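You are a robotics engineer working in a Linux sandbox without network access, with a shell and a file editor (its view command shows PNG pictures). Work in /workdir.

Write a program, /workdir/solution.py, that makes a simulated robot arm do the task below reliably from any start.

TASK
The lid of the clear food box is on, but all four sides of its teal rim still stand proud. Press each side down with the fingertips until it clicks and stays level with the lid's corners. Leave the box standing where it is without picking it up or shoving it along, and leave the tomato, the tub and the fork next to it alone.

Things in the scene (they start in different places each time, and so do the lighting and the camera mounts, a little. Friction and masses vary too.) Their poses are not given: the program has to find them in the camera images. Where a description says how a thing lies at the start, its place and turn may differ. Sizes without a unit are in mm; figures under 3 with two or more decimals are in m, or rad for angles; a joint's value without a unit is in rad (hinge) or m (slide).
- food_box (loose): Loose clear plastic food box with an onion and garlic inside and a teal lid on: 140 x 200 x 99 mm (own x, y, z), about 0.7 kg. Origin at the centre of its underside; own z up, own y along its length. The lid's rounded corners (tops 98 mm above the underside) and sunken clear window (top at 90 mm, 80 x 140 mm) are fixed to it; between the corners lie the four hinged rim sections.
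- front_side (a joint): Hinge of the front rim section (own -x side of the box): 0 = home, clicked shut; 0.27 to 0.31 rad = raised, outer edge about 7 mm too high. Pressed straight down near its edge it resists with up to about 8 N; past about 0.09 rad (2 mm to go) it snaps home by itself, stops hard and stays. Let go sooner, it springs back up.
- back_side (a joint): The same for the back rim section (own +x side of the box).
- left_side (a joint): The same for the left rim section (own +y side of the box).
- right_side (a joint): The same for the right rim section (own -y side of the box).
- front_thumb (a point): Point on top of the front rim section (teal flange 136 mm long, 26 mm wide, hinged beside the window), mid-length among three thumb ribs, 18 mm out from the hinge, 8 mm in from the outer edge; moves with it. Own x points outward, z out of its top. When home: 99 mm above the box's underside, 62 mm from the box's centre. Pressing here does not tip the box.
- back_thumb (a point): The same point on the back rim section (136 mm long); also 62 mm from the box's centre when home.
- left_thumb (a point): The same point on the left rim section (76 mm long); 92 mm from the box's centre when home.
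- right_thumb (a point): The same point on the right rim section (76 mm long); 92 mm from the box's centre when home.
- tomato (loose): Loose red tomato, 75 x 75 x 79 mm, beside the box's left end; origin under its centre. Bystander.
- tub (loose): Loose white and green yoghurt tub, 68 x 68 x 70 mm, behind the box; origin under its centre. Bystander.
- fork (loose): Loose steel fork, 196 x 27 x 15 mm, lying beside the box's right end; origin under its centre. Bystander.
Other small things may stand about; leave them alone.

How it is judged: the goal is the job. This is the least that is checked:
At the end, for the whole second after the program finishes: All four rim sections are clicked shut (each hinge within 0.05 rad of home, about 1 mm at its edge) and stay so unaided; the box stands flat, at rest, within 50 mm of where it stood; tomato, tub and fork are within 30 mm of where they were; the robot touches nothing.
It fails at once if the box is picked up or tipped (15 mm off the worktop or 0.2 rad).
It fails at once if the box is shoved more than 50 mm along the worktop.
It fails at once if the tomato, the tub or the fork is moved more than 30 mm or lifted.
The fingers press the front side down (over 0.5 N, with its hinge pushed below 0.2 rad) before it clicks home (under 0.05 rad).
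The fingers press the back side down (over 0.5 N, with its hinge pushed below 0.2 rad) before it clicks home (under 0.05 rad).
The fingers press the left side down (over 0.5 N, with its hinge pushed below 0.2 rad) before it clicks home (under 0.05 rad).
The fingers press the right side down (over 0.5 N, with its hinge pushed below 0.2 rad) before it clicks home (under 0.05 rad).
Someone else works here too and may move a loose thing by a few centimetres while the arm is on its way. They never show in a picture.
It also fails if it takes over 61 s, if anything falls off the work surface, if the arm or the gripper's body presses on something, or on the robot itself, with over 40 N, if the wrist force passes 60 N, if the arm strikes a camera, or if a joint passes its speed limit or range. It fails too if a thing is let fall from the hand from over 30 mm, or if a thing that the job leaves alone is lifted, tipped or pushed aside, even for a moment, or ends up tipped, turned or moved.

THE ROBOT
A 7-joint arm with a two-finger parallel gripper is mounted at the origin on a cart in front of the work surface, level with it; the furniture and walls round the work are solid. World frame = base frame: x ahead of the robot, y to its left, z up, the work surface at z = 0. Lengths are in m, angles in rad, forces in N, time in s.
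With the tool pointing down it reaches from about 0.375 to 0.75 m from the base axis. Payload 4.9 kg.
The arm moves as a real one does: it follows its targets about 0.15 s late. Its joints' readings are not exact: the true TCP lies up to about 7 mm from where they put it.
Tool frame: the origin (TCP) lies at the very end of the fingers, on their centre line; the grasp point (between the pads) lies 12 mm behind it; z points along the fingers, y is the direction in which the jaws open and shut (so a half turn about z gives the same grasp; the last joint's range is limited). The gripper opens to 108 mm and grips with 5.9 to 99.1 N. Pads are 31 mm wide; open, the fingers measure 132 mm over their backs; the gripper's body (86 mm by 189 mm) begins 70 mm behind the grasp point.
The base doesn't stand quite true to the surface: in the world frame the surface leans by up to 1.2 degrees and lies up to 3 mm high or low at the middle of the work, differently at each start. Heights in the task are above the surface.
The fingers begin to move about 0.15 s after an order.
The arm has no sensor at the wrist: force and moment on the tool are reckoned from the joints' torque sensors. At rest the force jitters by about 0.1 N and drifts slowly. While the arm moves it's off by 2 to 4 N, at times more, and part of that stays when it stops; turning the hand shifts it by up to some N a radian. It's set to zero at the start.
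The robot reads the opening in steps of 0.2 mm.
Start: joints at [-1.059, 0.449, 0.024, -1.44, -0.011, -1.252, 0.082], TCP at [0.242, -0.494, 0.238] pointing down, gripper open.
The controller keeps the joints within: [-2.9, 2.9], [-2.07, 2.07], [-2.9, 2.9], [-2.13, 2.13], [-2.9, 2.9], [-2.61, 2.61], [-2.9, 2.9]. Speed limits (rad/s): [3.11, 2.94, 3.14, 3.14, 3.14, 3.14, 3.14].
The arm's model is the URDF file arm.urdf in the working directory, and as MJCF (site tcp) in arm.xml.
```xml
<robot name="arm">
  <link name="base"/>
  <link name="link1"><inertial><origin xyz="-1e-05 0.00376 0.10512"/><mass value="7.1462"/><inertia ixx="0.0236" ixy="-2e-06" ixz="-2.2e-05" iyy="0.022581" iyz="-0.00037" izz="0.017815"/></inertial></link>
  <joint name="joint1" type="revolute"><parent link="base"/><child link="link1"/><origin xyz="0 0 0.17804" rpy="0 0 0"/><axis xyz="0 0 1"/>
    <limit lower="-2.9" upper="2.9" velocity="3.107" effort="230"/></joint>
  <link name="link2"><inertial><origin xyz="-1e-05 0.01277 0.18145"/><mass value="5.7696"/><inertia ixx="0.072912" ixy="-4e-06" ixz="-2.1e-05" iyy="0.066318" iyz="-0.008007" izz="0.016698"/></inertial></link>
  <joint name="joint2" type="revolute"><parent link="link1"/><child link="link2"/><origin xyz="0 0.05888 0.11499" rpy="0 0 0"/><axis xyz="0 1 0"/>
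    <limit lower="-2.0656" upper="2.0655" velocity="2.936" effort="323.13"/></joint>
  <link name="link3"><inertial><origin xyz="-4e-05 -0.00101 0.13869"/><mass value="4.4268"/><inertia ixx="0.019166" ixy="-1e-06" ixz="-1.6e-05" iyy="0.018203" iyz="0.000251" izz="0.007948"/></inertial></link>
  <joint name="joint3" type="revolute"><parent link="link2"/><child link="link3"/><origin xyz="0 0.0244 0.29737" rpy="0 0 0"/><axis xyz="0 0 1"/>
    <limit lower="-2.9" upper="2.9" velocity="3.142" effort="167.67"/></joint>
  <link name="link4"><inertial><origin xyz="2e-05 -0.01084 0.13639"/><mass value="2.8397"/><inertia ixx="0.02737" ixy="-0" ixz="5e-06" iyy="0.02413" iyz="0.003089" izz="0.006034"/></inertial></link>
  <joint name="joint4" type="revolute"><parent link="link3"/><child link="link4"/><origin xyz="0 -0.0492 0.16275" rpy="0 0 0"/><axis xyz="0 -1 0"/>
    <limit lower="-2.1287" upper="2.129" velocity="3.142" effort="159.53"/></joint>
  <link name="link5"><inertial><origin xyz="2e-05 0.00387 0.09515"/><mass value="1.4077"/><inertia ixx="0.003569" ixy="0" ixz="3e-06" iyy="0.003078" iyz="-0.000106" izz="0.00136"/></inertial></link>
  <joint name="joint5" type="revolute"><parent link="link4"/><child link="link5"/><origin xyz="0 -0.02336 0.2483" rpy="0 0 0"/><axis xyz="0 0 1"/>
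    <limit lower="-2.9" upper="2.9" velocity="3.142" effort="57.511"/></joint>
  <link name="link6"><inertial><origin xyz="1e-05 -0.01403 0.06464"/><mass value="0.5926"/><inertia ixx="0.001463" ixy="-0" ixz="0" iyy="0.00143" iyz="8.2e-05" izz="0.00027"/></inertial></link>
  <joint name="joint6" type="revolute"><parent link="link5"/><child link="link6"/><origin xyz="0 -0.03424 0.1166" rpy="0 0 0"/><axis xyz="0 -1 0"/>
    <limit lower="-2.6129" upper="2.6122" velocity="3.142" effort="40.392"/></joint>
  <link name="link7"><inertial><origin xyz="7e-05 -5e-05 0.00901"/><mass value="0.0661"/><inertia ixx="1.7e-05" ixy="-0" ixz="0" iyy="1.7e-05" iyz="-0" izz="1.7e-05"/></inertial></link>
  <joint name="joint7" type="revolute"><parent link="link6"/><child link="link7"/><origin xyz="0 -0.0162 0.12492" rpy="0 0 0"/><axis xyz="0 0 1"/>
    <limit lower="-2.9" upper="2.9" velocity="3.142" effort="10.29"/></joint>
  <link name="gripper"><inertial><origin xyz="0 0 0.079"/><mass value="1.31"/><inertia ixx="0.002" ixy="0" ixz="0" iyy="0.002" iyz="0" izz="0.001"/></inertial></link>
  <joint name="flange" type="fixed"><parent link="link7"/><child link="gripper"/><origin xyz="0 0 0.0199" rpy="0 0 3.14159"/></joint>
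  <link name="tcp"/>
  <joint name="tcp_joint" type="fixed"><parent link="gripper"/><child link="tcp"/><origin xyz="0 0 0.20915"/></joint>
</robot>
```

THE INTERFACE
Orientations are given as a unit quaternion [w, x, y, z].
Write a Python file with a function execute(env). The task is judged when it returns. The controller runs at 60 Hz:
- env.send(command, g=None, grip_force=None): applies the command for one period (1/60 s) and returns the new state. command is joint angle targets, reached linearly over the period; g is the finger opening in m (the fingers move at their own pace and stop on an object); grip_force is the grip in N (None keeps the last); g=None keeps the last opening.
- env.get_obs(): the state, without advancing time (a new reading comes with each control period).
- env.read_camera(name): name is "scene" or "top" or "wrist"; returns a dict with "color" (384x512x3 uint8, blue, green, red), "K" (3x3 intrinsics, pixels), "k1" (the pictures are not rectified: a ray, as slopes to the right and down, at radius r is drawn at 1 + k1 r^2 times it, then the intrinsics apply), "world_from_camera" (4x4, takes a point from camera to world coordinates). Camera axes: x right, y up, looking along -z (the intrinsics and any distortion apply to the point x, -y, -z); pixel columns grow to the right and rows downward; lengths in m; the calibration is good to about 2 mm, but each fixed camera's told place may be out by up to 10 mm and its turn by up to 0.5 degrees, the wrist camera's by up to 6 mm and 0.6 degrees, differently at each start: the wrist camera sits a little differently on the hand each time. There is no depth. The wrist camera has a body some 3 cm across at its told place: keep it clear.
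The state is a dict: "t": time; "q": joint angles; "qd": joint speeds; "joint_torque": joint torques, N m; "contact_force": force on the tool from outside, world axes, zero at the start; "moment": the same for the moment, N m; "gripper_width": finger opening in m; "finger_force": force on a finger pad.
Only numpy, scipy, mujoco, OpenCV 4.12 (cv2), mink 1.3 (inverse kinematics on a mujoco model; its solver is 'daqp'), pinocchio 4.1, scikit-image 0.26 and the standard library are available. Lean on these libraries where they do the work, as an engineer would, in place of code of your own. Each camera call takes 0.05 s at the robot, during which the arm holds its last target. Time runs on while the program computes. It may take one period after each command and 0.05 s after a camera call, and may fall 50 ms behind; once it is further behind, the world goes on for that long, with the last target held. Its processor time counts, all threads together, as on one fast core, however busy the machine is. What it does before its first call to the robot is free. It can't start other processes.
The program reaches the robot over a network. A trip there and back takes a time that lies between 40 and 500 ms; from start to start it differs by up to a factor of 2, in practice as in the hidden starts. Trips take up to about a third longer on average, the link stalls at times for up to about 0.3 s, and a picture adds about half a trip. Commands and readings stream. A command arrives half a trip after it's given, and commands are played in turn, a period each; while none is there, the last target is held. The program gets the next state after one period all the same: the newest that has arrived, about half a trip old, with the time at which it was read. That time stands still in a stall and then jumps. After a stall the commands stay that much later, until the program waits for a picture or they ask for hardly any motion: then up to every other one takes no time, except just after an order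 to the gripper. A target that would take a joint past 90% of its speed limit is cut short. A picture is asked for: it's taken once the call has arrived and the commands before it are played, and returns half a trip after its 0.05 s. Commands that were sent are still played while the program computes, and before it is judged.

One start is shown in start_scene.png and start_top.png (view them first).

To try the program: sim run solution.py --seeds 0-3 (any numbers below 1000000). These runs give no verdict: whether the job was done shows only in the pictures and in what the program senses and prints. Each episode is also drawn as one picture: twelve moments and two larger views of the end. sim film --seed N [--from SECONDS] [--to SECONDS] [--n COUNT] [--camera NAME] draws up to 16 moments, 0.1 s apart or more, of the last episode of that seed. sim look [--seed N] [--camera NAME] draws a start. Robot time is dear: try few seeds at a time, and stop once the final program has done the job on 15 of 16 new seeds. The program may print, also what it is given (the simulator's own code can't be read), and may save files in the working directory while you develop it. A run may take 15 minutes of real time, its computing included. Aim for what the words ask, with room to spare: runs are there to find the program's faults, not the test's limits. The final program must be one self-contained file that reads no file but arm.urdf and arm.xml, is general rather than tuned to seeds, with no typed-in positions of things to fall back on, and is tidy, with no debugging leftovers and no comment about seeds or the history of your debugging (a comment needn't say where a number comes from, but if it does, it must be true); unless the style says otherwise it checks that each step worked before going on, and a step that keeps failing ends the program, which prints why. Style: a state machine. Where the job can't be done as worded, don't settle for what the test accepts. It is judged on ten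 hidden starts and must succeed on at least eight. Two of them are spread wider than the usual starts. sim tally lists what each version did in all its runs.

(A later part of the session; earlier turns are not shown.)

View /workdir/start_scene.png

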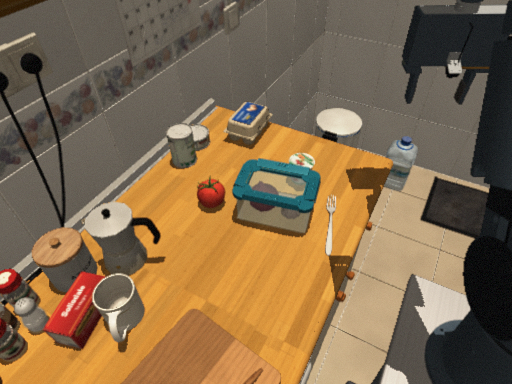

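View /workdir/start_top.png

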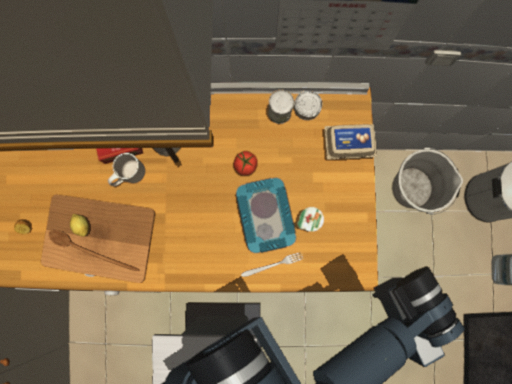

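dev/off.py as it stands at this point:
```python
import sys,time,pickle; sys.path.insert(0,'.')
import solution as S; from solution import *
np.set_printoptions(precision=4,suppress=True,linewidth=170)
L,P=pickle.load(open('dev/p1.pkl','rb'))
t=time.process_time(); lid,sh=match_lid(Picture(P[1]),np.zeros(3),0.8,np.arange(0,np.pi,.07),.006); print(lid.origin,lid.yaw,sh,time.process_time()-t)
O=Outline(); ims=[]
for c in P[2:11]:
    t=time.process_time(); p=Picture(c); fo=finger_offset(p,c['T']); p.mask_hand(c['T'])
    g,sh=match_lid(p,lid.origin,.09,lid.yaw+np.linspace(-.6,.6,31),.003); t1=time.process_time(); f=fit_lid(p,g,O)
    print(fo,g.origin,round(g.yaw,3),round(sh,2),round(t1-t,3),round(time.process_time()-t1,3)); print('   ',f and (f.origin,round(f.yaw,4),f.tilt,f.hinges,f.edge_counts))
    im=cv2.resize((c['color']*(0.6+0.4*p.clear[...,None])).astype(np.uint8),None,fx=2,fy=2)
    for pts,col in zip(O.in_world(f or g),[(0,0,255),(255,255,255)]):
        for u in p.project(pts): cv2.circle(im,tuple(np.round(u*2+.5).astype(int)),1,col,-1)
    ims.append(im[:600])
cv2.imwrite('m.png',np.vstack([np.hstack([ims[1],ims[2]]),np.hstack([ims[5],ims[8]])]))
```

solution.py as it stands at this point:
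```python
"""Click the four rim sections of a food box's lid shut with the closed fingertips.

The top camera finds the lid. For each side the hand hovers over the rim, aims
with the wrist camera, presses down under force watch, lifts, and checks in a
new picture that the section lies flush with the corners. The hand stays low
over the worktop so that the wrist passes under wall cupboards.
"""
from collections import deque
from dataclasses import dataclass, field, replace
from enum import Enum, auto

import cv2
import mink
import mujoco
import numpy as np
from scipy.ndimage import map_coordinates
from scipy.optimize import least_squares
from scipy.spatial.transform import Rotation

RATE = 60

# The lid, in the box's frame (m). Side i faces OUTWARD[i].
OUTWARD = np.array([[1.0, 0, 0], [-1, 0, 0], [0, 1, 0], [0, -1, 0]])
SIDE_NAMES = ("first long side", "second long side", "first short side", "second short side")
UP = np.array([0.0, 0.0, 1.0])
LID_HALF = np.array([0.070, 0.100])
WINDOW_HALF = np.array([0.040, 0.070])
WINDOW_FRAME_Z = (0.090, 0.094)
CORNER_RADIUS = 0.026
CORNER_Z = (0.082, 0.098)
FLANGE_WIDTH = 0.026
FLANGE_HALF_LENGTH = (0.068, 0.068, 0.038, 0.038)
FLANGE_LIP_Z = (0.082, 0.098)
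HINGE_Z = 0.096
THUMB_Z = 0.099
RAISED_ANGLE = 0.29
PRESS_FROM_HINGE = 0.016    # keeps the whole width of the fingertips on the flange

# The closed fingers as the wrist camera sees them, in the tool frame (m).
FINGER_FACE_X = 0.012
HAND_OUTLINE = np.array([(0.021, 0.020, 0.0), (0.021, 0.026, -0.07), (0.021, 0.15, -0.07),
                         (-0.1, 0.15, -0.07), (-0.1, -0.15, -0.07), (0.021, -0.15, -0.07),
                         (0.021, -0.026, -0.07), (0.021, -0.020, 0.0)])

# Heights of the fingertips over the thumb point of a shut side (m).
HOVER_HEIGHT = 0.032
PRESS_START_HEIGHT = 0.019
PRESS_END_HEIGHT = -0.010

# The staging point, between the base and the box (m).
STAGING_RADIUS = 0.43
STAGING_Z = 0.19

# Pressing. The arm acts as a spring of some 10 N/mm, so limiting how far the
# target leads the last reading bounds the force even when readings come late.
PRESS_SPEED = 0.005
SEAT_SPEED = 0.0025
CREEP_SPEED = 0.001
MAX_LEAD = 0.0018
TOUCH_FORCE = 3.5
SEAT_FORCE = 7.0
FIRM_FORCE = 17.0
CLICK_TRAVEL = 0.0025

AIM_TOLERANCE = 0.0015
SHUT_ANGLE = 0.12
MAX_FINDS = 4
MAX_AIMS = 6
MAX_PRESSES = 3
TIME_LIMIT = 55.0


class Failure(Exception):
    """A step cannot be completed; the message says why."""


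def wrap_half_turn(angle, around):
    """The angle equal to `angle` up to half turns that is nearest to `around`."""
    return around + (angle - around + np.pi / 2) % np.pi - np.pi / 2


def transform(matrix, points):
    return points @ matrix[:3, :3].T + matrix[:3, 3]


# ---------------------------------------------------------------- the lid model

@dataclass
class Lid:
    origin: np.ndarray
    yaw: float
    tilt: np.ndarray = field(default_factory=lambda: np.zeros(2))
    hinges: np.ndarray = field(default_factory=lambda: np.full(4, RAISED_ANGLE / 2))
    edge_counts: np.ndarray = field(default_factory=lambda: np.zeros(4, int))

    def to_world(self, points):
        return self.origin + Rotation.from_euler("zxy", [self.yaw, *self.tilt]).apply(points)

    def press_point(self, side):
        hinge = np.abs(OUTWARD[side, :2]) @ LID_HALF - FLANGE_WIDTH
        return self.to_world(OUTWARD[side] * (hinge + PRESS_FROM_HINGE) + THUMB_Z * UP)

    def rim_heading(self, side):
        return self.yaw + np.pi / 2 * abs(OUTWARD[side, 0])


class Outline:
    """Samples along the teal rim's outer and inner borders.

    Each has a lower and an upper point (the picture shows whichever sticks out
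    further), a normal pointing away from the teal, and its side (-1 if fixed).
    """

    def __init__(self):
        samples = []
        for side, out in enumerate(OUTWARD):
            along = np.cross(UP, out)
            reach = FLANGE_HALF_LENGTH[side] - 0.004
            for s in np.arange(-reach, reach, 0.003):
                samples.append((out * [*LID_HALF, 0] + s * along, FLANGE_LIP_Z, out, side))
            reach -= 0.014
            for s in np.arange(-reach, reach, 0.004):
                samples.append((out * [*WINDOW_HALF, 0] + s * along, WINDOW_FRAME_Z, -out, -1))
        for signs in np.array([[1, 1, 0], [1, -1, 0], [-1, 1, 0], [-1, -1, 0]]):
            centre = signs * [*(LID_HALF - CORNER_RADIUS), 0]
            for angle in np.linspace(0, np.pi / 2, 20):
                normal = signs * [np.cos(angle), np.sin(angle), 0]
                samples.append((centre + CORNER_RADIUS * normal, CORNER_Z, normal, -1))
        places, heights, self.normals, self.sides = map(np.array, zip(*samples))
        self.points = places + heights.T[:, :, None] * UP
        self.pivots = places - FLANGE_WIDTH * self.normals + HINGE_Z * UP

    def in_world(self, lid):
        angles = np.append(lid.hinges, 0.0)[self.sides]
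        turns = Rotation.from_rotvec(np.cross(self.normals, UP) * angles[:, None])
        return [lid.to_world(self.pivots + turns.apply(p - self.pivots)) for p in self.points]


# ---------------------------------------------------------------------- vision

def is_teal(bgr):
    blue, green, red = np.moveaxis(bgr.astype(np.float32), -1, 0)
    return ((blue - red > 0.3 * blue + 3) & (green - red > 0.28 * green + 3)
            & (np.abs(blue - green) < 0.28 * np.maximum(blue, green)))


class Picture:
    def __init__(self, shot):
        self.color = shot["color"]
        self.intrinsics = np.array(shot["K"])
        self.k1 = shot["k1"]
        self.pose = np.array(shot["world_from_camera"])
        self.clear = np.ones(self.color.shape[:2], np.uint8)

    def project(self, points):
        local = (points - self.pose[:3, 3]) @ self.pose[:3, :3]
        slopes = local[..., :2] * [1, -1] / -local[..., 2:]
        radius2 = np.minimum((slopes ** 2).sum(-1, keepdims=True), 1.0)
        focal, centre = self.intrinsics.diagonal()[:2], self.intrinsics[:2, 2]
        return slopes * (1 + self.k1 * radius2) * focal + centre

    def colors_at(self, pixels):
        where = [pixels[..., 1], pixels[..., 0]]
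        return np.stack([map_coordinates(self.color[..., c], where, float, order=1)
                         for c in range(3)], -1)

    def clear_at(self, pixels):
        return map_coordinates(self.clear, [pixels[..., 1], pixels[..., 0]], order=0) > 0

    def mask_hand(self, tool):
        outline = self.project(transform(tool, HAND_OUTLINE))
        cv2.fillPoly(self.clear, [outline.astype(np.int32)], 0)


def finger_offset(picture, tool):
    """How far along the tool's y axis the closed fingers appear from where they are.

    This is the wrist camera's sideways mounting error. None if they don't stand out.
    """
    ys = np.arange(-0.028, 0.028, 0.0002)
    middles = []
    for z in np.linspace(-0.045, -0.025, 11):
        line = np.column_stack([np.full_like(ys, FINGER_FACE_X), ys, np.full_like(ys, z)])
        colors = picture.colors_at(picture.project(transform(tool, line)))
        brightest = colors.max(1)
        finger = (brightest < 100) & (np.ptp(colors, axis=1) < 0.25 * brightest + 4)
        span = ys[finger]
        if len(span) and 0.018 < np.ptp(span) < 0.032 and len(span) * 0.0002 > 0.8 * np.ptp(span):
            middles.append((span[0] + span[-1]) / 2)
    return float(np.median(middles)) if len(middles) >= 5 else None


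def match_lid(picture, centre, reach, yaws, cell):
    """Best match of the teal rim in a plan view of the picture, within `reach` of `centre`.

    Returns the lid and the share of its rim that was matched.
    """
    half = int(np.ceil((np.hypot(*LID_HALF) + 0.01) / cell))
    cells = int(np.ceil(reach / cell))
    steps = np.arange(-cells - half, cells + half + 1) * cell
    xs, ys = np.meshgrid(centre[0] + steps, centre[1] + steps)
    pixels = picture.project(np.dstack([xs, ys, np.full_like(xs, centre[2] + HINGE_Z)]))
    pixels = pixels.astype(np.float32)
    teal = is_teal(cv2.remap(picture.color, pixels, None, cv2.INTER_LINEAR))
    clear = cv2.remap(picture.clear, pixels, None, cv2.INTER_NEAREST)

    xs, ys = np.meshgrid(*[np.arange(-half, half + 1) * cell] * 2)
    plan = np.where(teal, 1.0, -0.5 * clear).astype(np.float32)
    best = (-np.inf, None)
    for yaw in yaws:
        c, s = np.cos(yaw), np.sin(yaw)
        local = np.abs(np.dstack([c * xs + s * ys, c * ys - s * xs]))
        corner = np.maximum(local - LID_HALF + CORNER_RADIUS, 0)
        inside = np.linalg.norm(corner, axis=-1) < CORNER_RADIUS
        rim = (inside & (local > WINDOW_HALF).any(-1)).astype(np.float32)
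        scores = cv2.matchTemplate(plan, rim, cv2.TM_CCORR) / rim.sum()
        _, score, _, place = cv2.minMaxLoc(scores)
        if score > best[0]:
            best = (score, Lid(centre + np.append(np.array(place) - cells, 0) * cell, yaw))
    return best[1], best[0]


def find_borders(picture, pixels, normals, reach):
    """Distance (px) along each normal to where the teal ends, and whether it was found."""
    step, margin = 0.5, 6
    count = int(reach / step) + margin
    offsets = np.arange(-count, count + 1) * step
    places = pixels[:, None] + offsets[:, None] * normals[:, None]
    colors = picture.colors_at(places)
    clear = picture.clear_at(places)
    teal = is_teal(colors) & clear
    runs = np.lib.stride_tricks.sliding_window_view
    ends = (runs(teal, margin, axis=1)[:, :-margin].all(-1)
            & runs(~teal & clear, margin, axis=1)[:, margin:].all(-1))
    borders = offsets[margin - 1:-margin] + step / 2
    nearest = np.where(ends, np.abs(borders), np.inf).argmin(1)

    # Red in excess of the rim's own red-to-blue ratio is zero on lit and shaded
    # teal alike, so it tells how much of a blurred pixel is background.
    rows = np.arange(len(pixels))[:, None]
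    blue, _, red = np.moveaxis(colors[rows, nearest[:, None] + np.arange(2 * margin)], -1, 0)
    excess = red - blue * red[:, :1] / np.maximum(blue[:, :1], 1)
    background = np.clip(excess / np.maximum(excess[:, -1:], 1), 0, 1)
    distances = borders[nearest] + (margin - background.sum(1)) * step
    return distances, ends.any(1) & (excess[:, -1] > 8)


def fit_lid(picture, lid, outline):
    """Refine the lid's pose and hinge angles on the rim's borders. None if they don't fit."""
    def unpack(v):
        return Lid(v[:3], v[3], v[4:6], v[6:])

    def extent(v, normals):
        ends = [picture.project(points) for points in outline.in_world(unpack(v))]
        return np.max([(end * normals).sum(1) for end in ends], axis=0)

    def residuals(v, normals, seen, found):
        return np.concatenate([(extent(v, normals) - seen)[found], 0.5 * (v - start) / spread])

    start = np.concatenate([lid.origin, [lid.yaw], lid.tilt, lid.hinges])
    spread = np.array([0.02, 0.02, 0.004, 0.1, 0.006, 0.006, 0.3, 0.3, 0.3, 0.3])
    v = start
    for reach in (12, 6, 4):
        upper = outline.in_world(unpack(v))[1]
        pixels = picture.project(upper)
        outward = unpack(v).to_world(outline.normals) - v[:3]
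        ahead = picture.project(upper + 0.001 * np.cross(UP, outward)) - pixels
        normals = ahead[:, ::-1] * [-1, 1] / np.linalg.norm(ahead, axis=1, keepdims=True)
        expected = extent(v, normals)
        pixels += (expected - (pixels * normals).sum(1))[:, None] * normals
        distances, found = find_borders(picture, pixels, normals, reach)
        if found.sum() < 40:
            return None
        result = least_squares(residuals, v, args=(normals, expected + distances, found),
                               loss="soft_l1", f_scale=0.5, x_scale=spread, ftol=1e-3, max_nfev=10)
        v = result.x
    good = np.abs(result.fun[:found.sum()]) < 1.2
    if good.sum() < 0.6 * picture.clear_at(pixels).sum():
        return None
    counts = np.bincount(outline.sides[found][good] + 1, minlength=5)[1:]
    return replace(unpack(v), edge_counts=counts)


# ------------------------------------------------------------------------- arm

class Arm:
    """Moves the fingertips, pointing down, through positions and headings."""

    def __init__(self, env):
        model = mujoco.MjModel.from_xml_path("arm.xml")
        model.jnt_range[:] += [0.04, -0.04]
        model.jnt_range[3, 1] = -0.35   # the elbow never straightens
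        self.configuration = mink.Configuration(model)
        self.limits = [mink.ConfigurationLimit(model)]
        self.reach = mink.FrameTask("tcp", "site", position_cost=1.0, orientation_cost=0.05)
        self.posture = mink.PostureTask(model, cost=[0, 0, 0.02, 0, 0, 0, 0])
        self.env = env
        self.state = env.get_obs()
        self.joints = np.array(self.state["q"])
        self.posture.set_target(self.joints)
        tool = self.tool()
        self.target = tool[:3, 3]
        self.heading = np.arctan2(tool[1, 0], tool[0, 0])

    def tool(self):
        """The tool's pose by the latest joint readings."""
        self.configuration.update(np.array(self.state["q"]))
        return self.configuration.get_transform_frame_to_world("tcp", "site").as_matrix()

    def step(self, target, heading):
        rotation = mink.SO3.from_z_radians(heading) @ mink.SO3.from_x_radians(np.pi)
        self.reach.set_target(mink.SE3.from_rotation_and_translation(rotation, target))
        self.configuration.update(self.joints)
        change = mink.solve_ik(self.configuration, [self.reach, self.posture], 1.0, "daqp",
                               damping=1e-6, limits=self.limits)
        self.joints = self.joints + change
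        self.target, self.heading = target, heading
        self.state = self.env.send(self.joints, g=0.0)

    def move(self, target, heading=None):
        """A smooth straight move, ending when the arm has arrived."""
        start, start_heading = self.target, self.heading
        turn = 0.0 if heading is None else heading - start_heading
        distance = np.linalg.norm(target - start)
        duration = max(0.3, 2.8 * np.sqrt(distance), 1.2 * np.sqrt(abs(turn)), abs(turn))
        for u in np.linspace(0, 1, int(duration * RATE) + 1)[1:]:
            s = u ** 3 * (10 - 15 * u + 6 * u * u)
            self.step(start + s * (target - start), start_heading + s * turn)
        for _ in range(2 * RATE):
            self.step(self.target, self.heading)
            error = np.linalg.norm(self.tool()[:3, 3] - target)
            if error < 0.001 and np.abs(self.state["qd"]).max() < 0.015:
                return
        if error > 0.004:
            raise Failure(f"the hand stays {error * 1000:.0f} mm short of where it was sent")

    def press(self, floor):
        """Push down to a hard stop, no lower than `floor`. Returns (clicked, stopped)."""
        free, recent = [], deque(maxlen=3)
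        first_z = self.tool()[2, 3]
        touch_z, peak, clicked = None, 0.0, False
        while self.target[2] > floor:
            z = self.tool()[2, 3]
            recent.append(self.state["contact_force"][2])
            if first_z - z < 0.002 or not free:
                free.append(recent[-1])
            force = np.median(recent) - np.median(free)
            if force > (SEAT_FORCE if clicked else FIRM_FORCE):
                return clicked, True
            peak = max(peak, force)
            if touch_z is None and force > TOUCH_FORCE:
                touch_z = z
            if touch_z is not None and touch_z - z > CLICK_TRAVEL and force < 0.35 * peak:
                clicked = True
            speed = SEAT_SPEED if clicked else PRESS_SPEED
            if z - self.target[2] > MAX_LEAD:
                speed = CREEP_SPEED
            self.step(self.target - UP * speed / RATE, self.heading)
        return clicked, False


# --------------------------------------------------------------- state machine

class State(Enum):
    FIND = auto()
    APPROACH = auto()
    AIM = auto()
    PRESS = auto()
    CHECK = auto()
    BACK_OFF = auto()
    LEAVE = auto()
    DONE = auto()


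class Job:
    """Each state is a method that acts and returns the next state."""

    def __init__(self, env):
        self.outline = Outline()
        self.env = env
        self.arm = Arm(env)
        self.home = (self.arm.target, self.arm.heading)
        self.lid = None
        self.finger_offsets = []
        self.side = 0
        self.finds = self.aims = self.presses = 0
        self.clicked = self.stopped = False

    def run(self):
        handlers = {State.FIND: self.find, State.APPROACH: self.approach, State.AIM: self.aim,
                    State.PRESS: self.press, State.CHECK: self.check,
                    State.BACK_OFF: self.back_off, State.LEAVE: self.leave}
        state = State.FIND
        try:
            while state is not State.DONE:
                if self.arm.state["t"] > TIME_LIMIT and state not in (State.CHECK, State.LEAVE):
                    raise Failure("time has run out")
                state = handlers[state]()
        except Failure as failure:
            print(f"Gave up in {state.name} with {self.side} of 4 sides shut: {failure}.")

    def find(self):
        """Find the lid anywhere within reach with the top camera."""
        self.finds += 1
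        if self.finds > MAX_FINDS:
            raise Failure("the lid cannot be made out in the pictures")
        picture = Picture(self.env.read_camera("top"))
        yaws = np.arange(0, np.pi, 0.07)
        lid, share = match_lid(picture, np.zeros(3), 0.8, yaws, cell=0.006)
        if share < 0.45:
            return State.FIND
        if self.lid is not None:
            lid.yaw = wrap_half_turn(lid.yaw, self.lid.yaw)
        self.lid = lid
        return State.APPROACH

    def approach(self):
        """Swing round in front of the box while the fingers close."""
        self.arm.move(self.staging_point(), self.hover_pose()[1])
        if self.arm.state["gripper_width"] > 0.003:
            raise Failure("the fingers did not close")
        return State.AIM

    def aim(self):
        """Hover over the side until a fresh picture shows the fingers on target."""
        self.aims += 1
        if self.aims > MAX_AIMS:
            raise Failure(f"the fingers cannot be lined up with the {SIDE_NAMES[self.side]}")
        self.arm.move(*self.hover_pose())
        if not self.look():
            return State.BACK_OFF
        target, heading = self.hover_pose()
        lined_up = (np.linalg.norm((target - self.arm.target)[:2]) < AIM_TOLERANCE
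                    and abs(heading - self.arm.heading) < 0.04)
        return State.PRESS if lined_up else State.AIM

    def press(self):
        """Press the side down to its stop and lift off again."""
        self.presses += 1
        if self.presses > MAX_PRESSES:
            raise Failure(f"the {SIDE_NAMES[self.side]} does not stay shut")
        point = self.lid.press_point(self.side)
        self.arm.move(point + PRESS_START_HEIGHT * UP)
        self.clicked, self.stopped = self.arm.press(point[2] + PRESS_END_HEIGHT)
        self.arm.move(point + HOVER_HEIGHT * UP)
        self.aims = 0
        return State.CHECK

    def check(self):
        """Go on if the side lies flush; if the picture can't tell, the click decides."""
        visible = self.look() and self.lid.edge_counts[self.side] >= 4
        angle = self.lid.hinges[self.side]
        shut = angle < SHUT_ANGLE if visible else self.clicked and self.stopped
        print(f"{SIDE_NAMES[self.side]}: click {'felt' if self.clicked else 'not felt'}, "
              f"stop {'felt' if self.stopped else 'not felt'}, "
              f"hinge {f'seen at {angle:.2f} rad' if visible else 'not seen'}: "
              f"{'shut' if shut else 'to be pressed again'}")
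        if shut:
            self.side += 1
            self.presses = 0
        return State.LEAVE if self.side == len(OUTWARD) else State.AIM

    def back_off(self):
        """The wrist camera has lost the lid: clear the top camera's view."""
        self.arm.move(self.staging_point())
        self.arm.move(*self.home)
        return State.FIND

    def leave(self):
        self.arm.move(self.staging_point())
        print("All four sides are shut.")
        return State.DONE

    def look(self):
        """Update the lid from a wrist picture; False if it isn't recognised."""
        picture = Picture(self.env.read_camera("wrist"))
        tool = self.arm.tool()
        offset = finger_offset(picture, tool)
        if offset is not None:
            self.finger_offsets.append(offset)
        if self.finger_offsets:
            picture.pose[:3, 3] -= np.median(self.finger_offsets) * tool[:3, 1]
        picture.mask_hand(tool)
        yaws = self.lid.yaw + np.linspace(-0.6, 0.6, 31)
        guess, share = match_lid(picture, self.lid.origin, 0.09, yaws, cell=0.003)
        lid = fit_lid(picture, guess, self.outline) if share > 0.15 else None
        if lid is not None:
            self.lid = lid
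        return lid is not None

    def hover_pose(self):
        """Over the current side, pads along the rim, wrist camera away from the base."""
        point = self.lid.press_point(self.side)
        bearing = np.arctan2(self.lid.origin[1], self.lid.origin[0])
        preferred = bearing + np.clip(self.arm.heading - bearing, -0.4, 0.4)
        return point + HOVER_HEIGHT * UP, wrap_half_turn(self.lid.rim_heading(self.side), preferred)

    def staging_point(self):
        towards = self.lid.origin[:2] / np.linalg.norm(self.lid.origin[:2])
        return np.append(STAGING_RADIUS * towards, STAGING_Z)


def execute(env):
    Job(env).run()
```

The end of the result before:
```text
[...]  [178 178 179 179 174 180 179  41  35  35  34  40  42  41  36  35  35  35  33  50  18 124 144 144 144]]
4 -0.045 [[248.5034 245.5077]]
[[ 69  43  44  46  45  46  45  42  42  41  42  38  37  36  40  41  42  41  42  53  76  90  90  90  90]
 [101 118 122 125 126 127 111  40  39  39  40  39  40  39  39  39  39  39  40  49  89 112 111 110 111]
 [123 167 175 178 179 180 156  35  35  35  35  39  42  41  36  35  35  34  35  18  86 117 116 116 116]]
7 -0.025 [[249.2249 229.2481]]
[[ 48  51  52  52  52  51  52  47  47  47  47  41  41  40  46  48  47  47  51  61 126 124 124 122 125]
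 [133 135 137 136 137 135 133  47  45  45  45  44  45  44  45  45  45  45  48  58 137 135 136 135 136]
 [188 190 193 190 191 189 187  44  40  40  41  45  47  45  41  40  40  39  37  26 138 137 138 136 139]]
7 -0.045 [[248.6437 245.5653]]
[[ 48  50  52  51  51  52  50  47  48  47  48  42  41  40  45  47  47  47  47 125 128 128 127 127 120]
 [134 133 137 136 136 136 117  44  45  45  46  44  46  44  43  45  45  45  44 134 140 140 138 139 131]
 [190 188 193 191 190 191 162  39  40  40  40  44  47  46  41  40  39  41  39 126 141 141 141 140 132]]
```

```bash
cd /workdir; python3 - <<'E'
s=open('solution.py').read()
def rep(a,b):
    global s
    assert s.count(a)==1,a
    s=s.replace(a,b)
rep("WINDOW_FRAME_Z = (0.090, 0.094)","WINDOW_FRAME_Z = (0.0905, 0.0985)")
rep("CORNER_RADIUS = 0.026","CORNER_RADIUS = 0.024")
rep("CORNER_Z = (0.082, 0.098)","CORNER_Z = (0.083, 0.098)")
rep("FLANGE_LIP_Z = (0.082, 0.098)","FLANGE_LIP_Z = (0.087, 0.0995)")
rep("HINGE_Z = 0.096","HINGE_Z = 0.099")
rep("SHUT_ANGLE = 0.12","SHUT_ANGLE = 0.15           # a side rests either at 0 or near RAISED_ANGLE")
rep("import map_coordinates","import label, map_coordinates")
rep("""        span = ys[finger]
        if len(span) and 0.018 < np.ptp(span) < 0.032 and len(span) * 0.0002 > 0.8 * np.ptp(span):
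            middles.append((span[0] + span[-1]) / 2)
""","""        runs = label(finger)[0]
        span = ys[runs == np.bincount(runs, weights=finger).argmax()]
        if finger.any() and 0.020 < np.ptp(span) < 0.029:
            middles.append(span.mean())
""")
rep("""        return np.concatenate([(extent(v, normals) - seen)[found], 0.5 * (v - start) / spread])
""","""        errors = (extent(v, normals) - seen)[found]
        softened = errors / (1 + (errors / 0.5) ** 2) ** 0.25
        return np.concatenate([softened, 0.5 * (v - start) / spread])
""")
rep("""loss="soft_l1", f_scale=0.5, x_scale=spread, ftol=1e-3, max_nfev=10)""","""x_scale=spread, ftol=1e-3, max_nfev=10)""")
rep("np.abs(result.fun[:found.sum()]) < 1.2","np.abs(extent(v, normals) - expected - distances)[found] < 1.2")
rep("0.006, 0.006, 0.3","0.01, 0.01, 0.3")
open('solution.py','w').write(s)
E
python3 dev/off.py
cat > dev/mk.py <<'E'
# builds dev/dbg.py = solution + recording
s=open('solution.py').read()
s+='''
import pickle
class Rec:
    def __init__(s,env): s.env=env; s.log=[]; s.pics=[]; s.job=None; s.ev=[]
    def get_obs(s): return s.env.get_obs()
    def send(s,q,g=None):
        o=s.env.send(q,g=g); s.log.append((o['t'],s.job.arm.target.copy(),np.array(o['q']),np.array(o['contact_force']))); return o
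    def read_camera(s,n):
        c=s.env.read_camera(n); c=dict(c,name=n,T=s.job.arm.tool(),side=s.job.side,lid=s.job.lid and (s.job.lid.origin,s.job.lid.yaw),t=s.job.arm.state['t']); s.pics.append(c); return c
_look=Job.look
def look(self):
    ok=_look(self); l=self.lid
    print(f"  t={self.arm.state['t']:.1f} s{self.side} ok={ok} o={(l.origin*1000).round(1)} yaw={l.yaw:.3f} tilt={l.tilt.round(3)} h={l.hinges.round(2)} n={l.edge_counts} fo={len(self.finger_offsets)}:{self.finger_offsets and round(self.finger_offsets[-1]*1000,1)}")
    return ok
Job.look=look
_press=Arm.press
def press(self,floor):
    i=len(self.env.log); r=_press(self,floor); self.env.ev.append((i,len(self.env.log),floor))
    print(f"  press {r} stop z vs vision {(self.tool()[2,3]-floor+PRESS_END_HEIGHT)*1000:.1f}"); return r
Arm.press=press
def execute(env):
    r=Rec(env); r.job=Job(r); r.job.run()
    k=int(abs(r.pics[0]['world_from_camera'][0,3])*1e6)
    print('rec',k); pickle.dump((r.log,r.pics,r.ev),open(f'dev/rec_{k}.pkl','wb'))
'''
open('dev/dbg.py','w').write(s)
E
python3 dev/mk.py
```

```text
[ 0.564 -0.282  0.   ] 0.28 0.9137167930603027 0.09713073200000011
None [ 0.561 -0.279  0.   ] 0.28 0.92 0.215 0.067
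    (array([ 0.5612, -0.279 ,  0.004 ]), np.float64(0.2718), array([ 0.0152, -0.0076]), array([0.8482, 0.3192, 0.3254, 0.346 ]), array([42, 16, 23, 23]))
0.0017499999999998194 [ 0.561 -0.279  0.   ] 0.28 0.92 0.214 0.083
    (array([ 0.5612, -0.2789,  0.004 ]), np.float64(0.2719), array([ 0.0158, -0.0081]), array([0.8454, 0.3166, 0.3248, 0.3479]), array([42, 16, 23, 23]))
0.0009999999999998242 [ 0.561 -0.276  0.   ] 0.28 0.49 0.217 0.109
    (array([ 0.5618, -0.2787,  0.004 ]), np.float64(0.2714), array([ 0.0173, -0.0067]), array([0.4055, 0.145 , 0.2843, 0.145 ]), array([40,  0,  6,  0]))
0.0007999999999998254 [ 0.561 -0.282  0.   ] 0.28 0.33 0.216 0.09
    (array([ 0.5621, -0.281 ,  0.0059]), np.float64(0.2716), array([ 0.0088, -0.0037]), array([ 0.3092,  0.145 , -0.0887,  0.145 ]), array([32,  0,  4,  0]))
0.0007999999999998255 [ 0.564 -0.282  0.   ] 0.28 0.49 0.216 0.091
    (array([ 0.5623, -0.2799,  0.004 ]), np.float64(0.2707), array([ 0.0183, -0.0077]), array([ 0.3982,  0.145 , -0.0748,  0.145 ]), array([39,  0,  7,  0]))
0.0007999999999998254 [ 0.564 -0.279  0.   ] 0.28 0.55 0.214 0.079
    (array([ 0.5654, -0.2771,  0.0032]), np.float64(0.2703), array([ 0.0067, -0.0209]), array([0.3015, 0.3657, 0.145 , 0.3118]), array([16, 27,  0, 22]))
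0.0008999999999998246 [ 0.561 -0.279  0.   ] 0.28 0.52 0.216 0.068
    (array([ 0.5646, -0.2773,  0.0037]), np.float64(0.2694), array([ 0.0076, -0.0251]), array([-0.0847,  0.3386,  0.145 ,  0.3113]), array([14, 22,  0, 22]))
0.0007999999999998252 [ 0.561 -0.279  0.   ] 0.28 0.56 0.213 0.071
    (array([ 0.5645, -0.2775,  0.0031]), np.float64(0.2696), array([ 0.007 , -0.0211]), array([-0.0553,  0.3657,  0.145 ,  0.3079]), array([17, 26,  0, 22]))
0.0016999999999998197 [ 0.561 -0.282  0.   ] 0.28 0.91 0.212 0.083
    (array([ 0.5607, -0.2807,  0.004 ]), np.float64(0.2704), array([ 0.0148, -0.0075]), array([0.1384, 0.2201, 0.0146, 0.3049]), array([43, 15, 23, 23]))
```

```bash
cd /workdir; python3 - <<'E'
s=open('solution.py').read()
s=s.replace("""x_scale=spread, ftol=1e-3, max_nfev=10)""","""bounds=(start - leeway, start + leeway), x_scale=spread,
                               ftol=1e-3, max_nfev=12)""")
s=s.replace("""    v = start
""","""    leeway = np.append(np.full(6, np.inf), np.full(4, 0.25))
    v = start
""")
open('solution.py','w').write(s)
E
python3 dev/off.py | tail -18 | grep array; python3 dev/mk.py; sim run dev/dbg.py --seeds 0,20,23
```

```text
    (array([ 0.5612, -0.279 ,  0.004 ]), np.float64(0.2719), array([ 0.0152, -0.0077]), array([0.3045, 0.2727, 0.3248, 0.3454]), array([43, 15, 23, 23]))
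    (array([ 0.5612, -0.2789,  0.004 ]), np.float64(0.2719), array([ 0.0158, -0.008 ]), array([0.305 , 0.2704, 0.3244, 0.3475]), array([43, 15, 23, 23]))
    (array([ 0.5618, -0.2787,  0.004 ]), np.float64(0.2715), array([ 0.0178, -0.0069]), array([0.395 , 0.145 , 0.2829, 0.145 ]), array([40,  0,  6,  0]))
    (array([ 0.5622, -0.2812,  0.0059]), np.float64(0.2717), array([ 0.0071, -0.0047]), array([0.3052, 0.145 , 0.044 , 0.145 ]), array([32,  0,  4,  0]))
    (array([ 0.5622, -0.2798,  0.004 ]), np.float64(0.2706), array([ 0.0201, -0.0068]), array([0.3912, 0.145 , 0.0251, 0.145 ]), array([39,  0,  7,  0]))
    (array([ 0.5654, -0.2771,  0.0032]), np.float64(0.2703), array([ 0.0067, -0.0209]), array([0.3015, 0.3657, 0.145 , 0.3118]), array([16, 27,  0, 22]))
    (array([ 0.5646, -0.2773,  0.0037]), np.float64(0.2694), array([ 0.0076, -0.0251]), array([-0.0846,  0.3388,  0.145 ,  0.3113]), array([14, 22,  0, 22]))
    (array([ 0.5646, -0.2775,  0.0031]), np.float64(0.2695), array([ 0.0071, -0.0214]), array([0.0386, 0.3653, 0.145 , 0.3072]), array([17, 26,  0, 22]))
    (array([ 0.5607, -0.2806,  0.004 ]), np.float64(0.2705), array([ 0.0151, -0.0073]), array([0.0237, 0.2824, 0.0083, 0.3582]), array([43, 15, 23, 23]))
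seed 0: ran (39.96 s, 1.62 s of it while the program computed)
  peaks (forces smoothed over 0.04 s; joint_speed as a share of its limit): {'wrist_N': 11.86, 'joint_speed': 0.51}
  printed:
      t=3.8 s0 ok=True o=[ 565.6 -275.6    3.3] yaw=0.270 tilt=[ 0.007 -0.021] h=[0.29 0.37 0.14 0.31] n=[15 24  0 22] fo=1:0.7
      t=4.6 s0 ok=True o=[ 566.1 -275.5    3.5] yaw=0.271 tilt=[ 0.007 -0.024] h=[0.28 0.36 0.14 0.31] n=[17 27  0 22] fo=2:0.9
      press (True, True) stop z vs vision -0.3
      t=10.8 s0 ok=True o=[ 565.3 -276.     3.3] yaw=0.269 tilt=[ 0.008 -0.023] h=[0.02 0.35 0.14 0.31] n=[17 27  0 22] fo=3:0.9
    first long side: click felt, stop felt, hinge seen at 0.02 rad: shut
      t=12.2 s1 ok=True o=[ 563.4 -276.6    5.3] yaw=0.271 tilt=[-0.002 -0.004] h=[0.02 0.28 0.14 0.3 ] n=[28 16  0 23] fo=4:0.5
      press (True, True) stop z vs vision -1.0
      t=18.6 s1 ok=True o=[ 564.1 -276.7    5.2] yaw=0.271 tilt=[-0.002 -0.003] h=[0.03 0.04 0.14 0.3 ] n=[29 17  0 23] fo=5:0.5
    second long side: click felt, stop felt, hinge seen at 0.04 rad: shut
      t=20.7 s2 ok=True o=[ 561.7 -278.7    3.6] yaw=0.271 tilt=[ 0.015 -0.008] h=[0.01 0.14 0.29 0.14] n=[41  0  5  0] fo=6:0.9
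      t=21.4 s2 ok=True o=[ 561.6 -278.2    4. ] yaw=0.269 tilt=[ 0.017 -0.006] h=[0.01 0.14 0.27 0.14] n=[42  0  7  0] fo=7:1.1
      press (True, True) stop z vs vision -0.2
      t=27.7 s2 ok=True o=[ 562.2 -279.3    3.9] yaw=0.268 tilt=[ 0.018 -0.009] h=[0.   0.14 0.03 0.14] n=[42  0  7  0] fo=8:0.8
    first short side: click felt, stop felt, hinge seen at 0.03 rad: shut
      t=29.3 s3 ok=True o=[ 560.3 -281.9    5.5] yaw=0.271 tilt=[ 0.001 -0.007] h=[0.01 0.14 0.14 0.28] n=[40  0  0  5] fo=9:0.6
      t=30.0 s3 ok=True o=[ 560.3 -282.1    5.6] yaw=0.271 tilt=[-0.001 -0.007] h=[0.01 0.14 0.14 0.27] n=[41  0  0  6] fo=10:0.7
      press (True, True) stop z vs vision -2.2
      t=36.7 s3 ok=True o=[ 560.3 -281.5    5.3] yaw=0.270 tilt=[ 0.003 -0.009] h=[0.01 0.14 0.14 0.04] n=[41  0  0  7] fo=11:0.5
    second short side: click felt, stop felt, hinge seen at 0.04 rad: shut
    All four sides are shut.
    rec 391271
seed 20: ran (38.17 s, 1.28 s of it while the program computed)
  peaks (forces smoothed over 0.04 s; joint_speed as a share of its limit): {'wrist_N': 13.33, 'joint_speed': 0.49}
  printed:
      t=3.4 s0 ok=True o=[498.  -91.8   1.5] yaw=0.712 tilt=[-0.006 -0.024] h=[0.26 0.34 0.14 0.31] n=[16 27  0 23] fo=1:-1.3
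      t=4.2 s0 ok=True o=[498.4 -91.5   1.8] yaw=0.712 tilt=[-0.003 -0.028] h=[0.27 0.31 0.14 0.29] n=[16 21  0 22] fo=2:-1.2
      press (True, True) stop z vs vision -1.2
      t=10.5 s0 ok=True o=[498.1 -91.9   1.8] yaw=0.710 tilt=[-0.002 -0.028] h=[0.04 0.31 0.14 0.31] n=[17 24  0 22] fo=3:-1.1
    first long side: click felt, stop felt, hinge seen at 0.04 rad: shut
      t=12.0 s1 ok=True o=[496.9 -94.4   2.5] yaw=0.709 tilt=[-0.026 -0.017] h=[0.05 0.29 0.14 0.32] n=[29 16  0 23] fo=4:-1.1
      press (True, True) stop z vs vision -1.2
      t=18.1 s1 ok=True o=[497.7 -94.    2.1] yaw=0.709 tilt=[-0.027 -0.019] h=[0.05 0.02 0.14 0.32] n=[29 17  0 23] fo=5:-1.0
    second long side: click felt, stop felt, hinge seen at 0.02 rad: shut
      t=20.1 s2 ok=True o=[496.6 -91.6   3.5] yaw=0.710 tilt=[-0.001 -0.004] h=[0.   0.14 0.14 0.14] n=[41  0  0  0] fo=6:-0.9
      press (True, True) stop z vs vision -3.4
      t=26.8 s2 ok=True o=[497.3 -92.2   3.7] yaw=0.710 tilt=[ 0.001 -0.004] h=[ 0.    0.14 -0.1   0.14] n=[42  0  5  0] fo=7:-0.9
    first short side: click felt, stop felt, hinge seen at -0.10 rad: shut
      t=28.4 s3 ok=True o=[497.1 -94.7   1.3] yaw=0.711 tilt=[-0.008 -0.017] h=[0.02 0.14 0.14 0.32] n=[41  0  0  5] fo=8:-1.2
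      t=29.1 s3 ok=True o=[496.9 -94.8   1.2] yaw=0.712 tilt=[-0.009 -0.015] h=[0.02 0.14 0.14 0.31] n=[41  0  0  6] fo=9:-1.2
      press (True, True) stop z vs vision 0.6
      t=35.2 s3 ok=True o=[496.7 -94.1   1. ] yaw=0.712 tilt=[-0.006 -0.015] h=[0.02 0.14 0.14 0.01] n=[41  0  0  7] fo=10:-1.4
    second short side: click felt, stop felt, hinge seen at 0.01 rad: shut
    All four sides are shut.
    rec 377656
seed 23: ran (42.17 s, 1.59 s of it while the program computed)
  peaks (forces smoothed over 0.04 s; joint_speed as a share of its limit): {'wrist_N': 10.33, 'joint_speed': 0.51}
  printed:
      t=4.1 s0 ok=True o=[625.1 -56.4   7.9] yaw=0.599 tilt=[-0.01  -0.019] h=[0.28 0.33 0.14 0.31] n=[12 24  0 22] fo=1:-0.3
      t=4.9 s0 ok=True o=[625.3 -56.2   8.1] yaw=0.601 tilt=[-0.008 -0.023] h=[0.29 0.32 0.14 0.29] n=[17 28  0 22] fo=2:-0.3
      press (True, True) stop z vs vision -3.8
      t=12.1 s0 ok=True o=[624.5 -56.6   8. ] yaw=0.597 tilt=[-0.007 -0.02 ] h=[0.04 0.31 0.14 0.3 ] n=[17 28  0 22] fo=3:-0.3
    first long side: click felt, stop felt, hinge seen at 0.04 rad: shut
      t=13.6 s1 ok=True o=[623.2 -58.1   9. ] yaw=0.598 tilt=[-0.018 -0.003] h=[0.02 0.25 0.14 0.3 ] n=[29 16  0 23] fo=4:-0.5
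      press (True, True) stop z vs vision -4.5
      t=20.5 s1 ok=True o=[624.2 -57.3   8.7] yaw=0.600 tilt=[-0.015 -0.004] h=[0.01 0.02 0.14 0.3 ] n=[28 17  0 23] fo=5:-0.5
    second long side: click felt, stop felt, hinge seen at 0.02 rad: shut
      t=22.6 s2 ok=True o=[623.6 -58.9  10. ] yaw=0.598 tilt=[-0.005 -0.003] h=[0.01 0.14 0.27 0.14] n=[41  0  6  0] fo=6:-0.4
      t=23.3 s2 ok=True o=[623.9 -58.9   9.8] yaw=0.599 tilt=[-0.004 -0.006] h=[0.   0.14 0.28 0.14] n=[42  0  7  0] fo=7:-0.3
      press (True, True) stop z vs vision -5.4
      t=30.4 s2 ok=True o=[624.6 -59.4  10. ] yaw=0.598 tilt=[-0.001 -0.006] h=[0.   0.14 0.06 0.14] n=[42  0  7  0] fo=8:-0.3
    first short side: click felt, stop felt, hinge seen at 0.06 rad: shut
      t=32.1 s3 ok=True o=[624.7 -61.1   7.6] yaw=0.599 tilt=[-0.01  -0.014] h=[0.01 0.14 0.14 0.28] n=[41  0  0  6] fo=9:-0.5
      press (True, True) stop z vs vision -2.7
      t=39.0 s3 ok=True o=[624.3 -60.6   7.4] yaw=0.600 tilt=[-0.009 -0.013] h=[0.01 0.14 0.14 0.02] n=[41  0  0  7] fo=10:-0.6
    second short side: click felt, stop felt, hinge seen at 0.02 rad: shut
    All four sides are shut.
    rec 360699
seed 0 drawn, picture: /workdir/pics/film_6_0.png
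seed 20 drawn, picture: /workdir/pics/film_6_20.png
seed 23 drawn, picture: /workdir/pics/film_6_23.png
3 run
```

View /workdir/pics/film_6_23.png

```bash
cd /workdir; cat > dev/show.py <<'E'
import sys,pickle; sys.path.insert(0,'.')
from solution import *
m=mujoco.MjModel.from_xml_path('arm.xml'); d=mujoco.MjData(m)
def z(q): d.qpos[:]=q; mujoco.mj_kinematics(m,d); return d.site_xpos[0,2]
rows=[]
for k in sys.argv[1:]:
    log,pics,ev=pickle.load(open(f'dev/rec_{k}.pkl','rb')); row=[]
    for a,b,fl in ev[:4]:
        im=np.full((200,384,3),255,np.uint8); L=log[a:b+20]; f0=L[20][3][2]
        for F in (0,3.5,7,17): cv2.line(im,(0,int(170-F*8)),(384,int(170-F*8)),(200,200,200))
        cv2.polylines(im,[np.array([((.03-(z(l[2])-fl))*12800,170-(l[3][2]-f0)*8) for l in L],np.int32)],False,(0,0,200))
        row.append(im)
    rows.append(np.hstack(row))
    W=[c for c in pics if c['name']=='wrist']; last=[[c for c in W if c['side']==s][-1] for s in range(4)]
    rows.append(np.hstack([(255*(c['color'][20:270,64:448]/255)**.7).astype(np.uint8) for c in last]))
cv2.imwrite('m.png',np.vstack(rows))
E
python3 dev/show.py 391271 377656 360699
```

View /workdir/m.png

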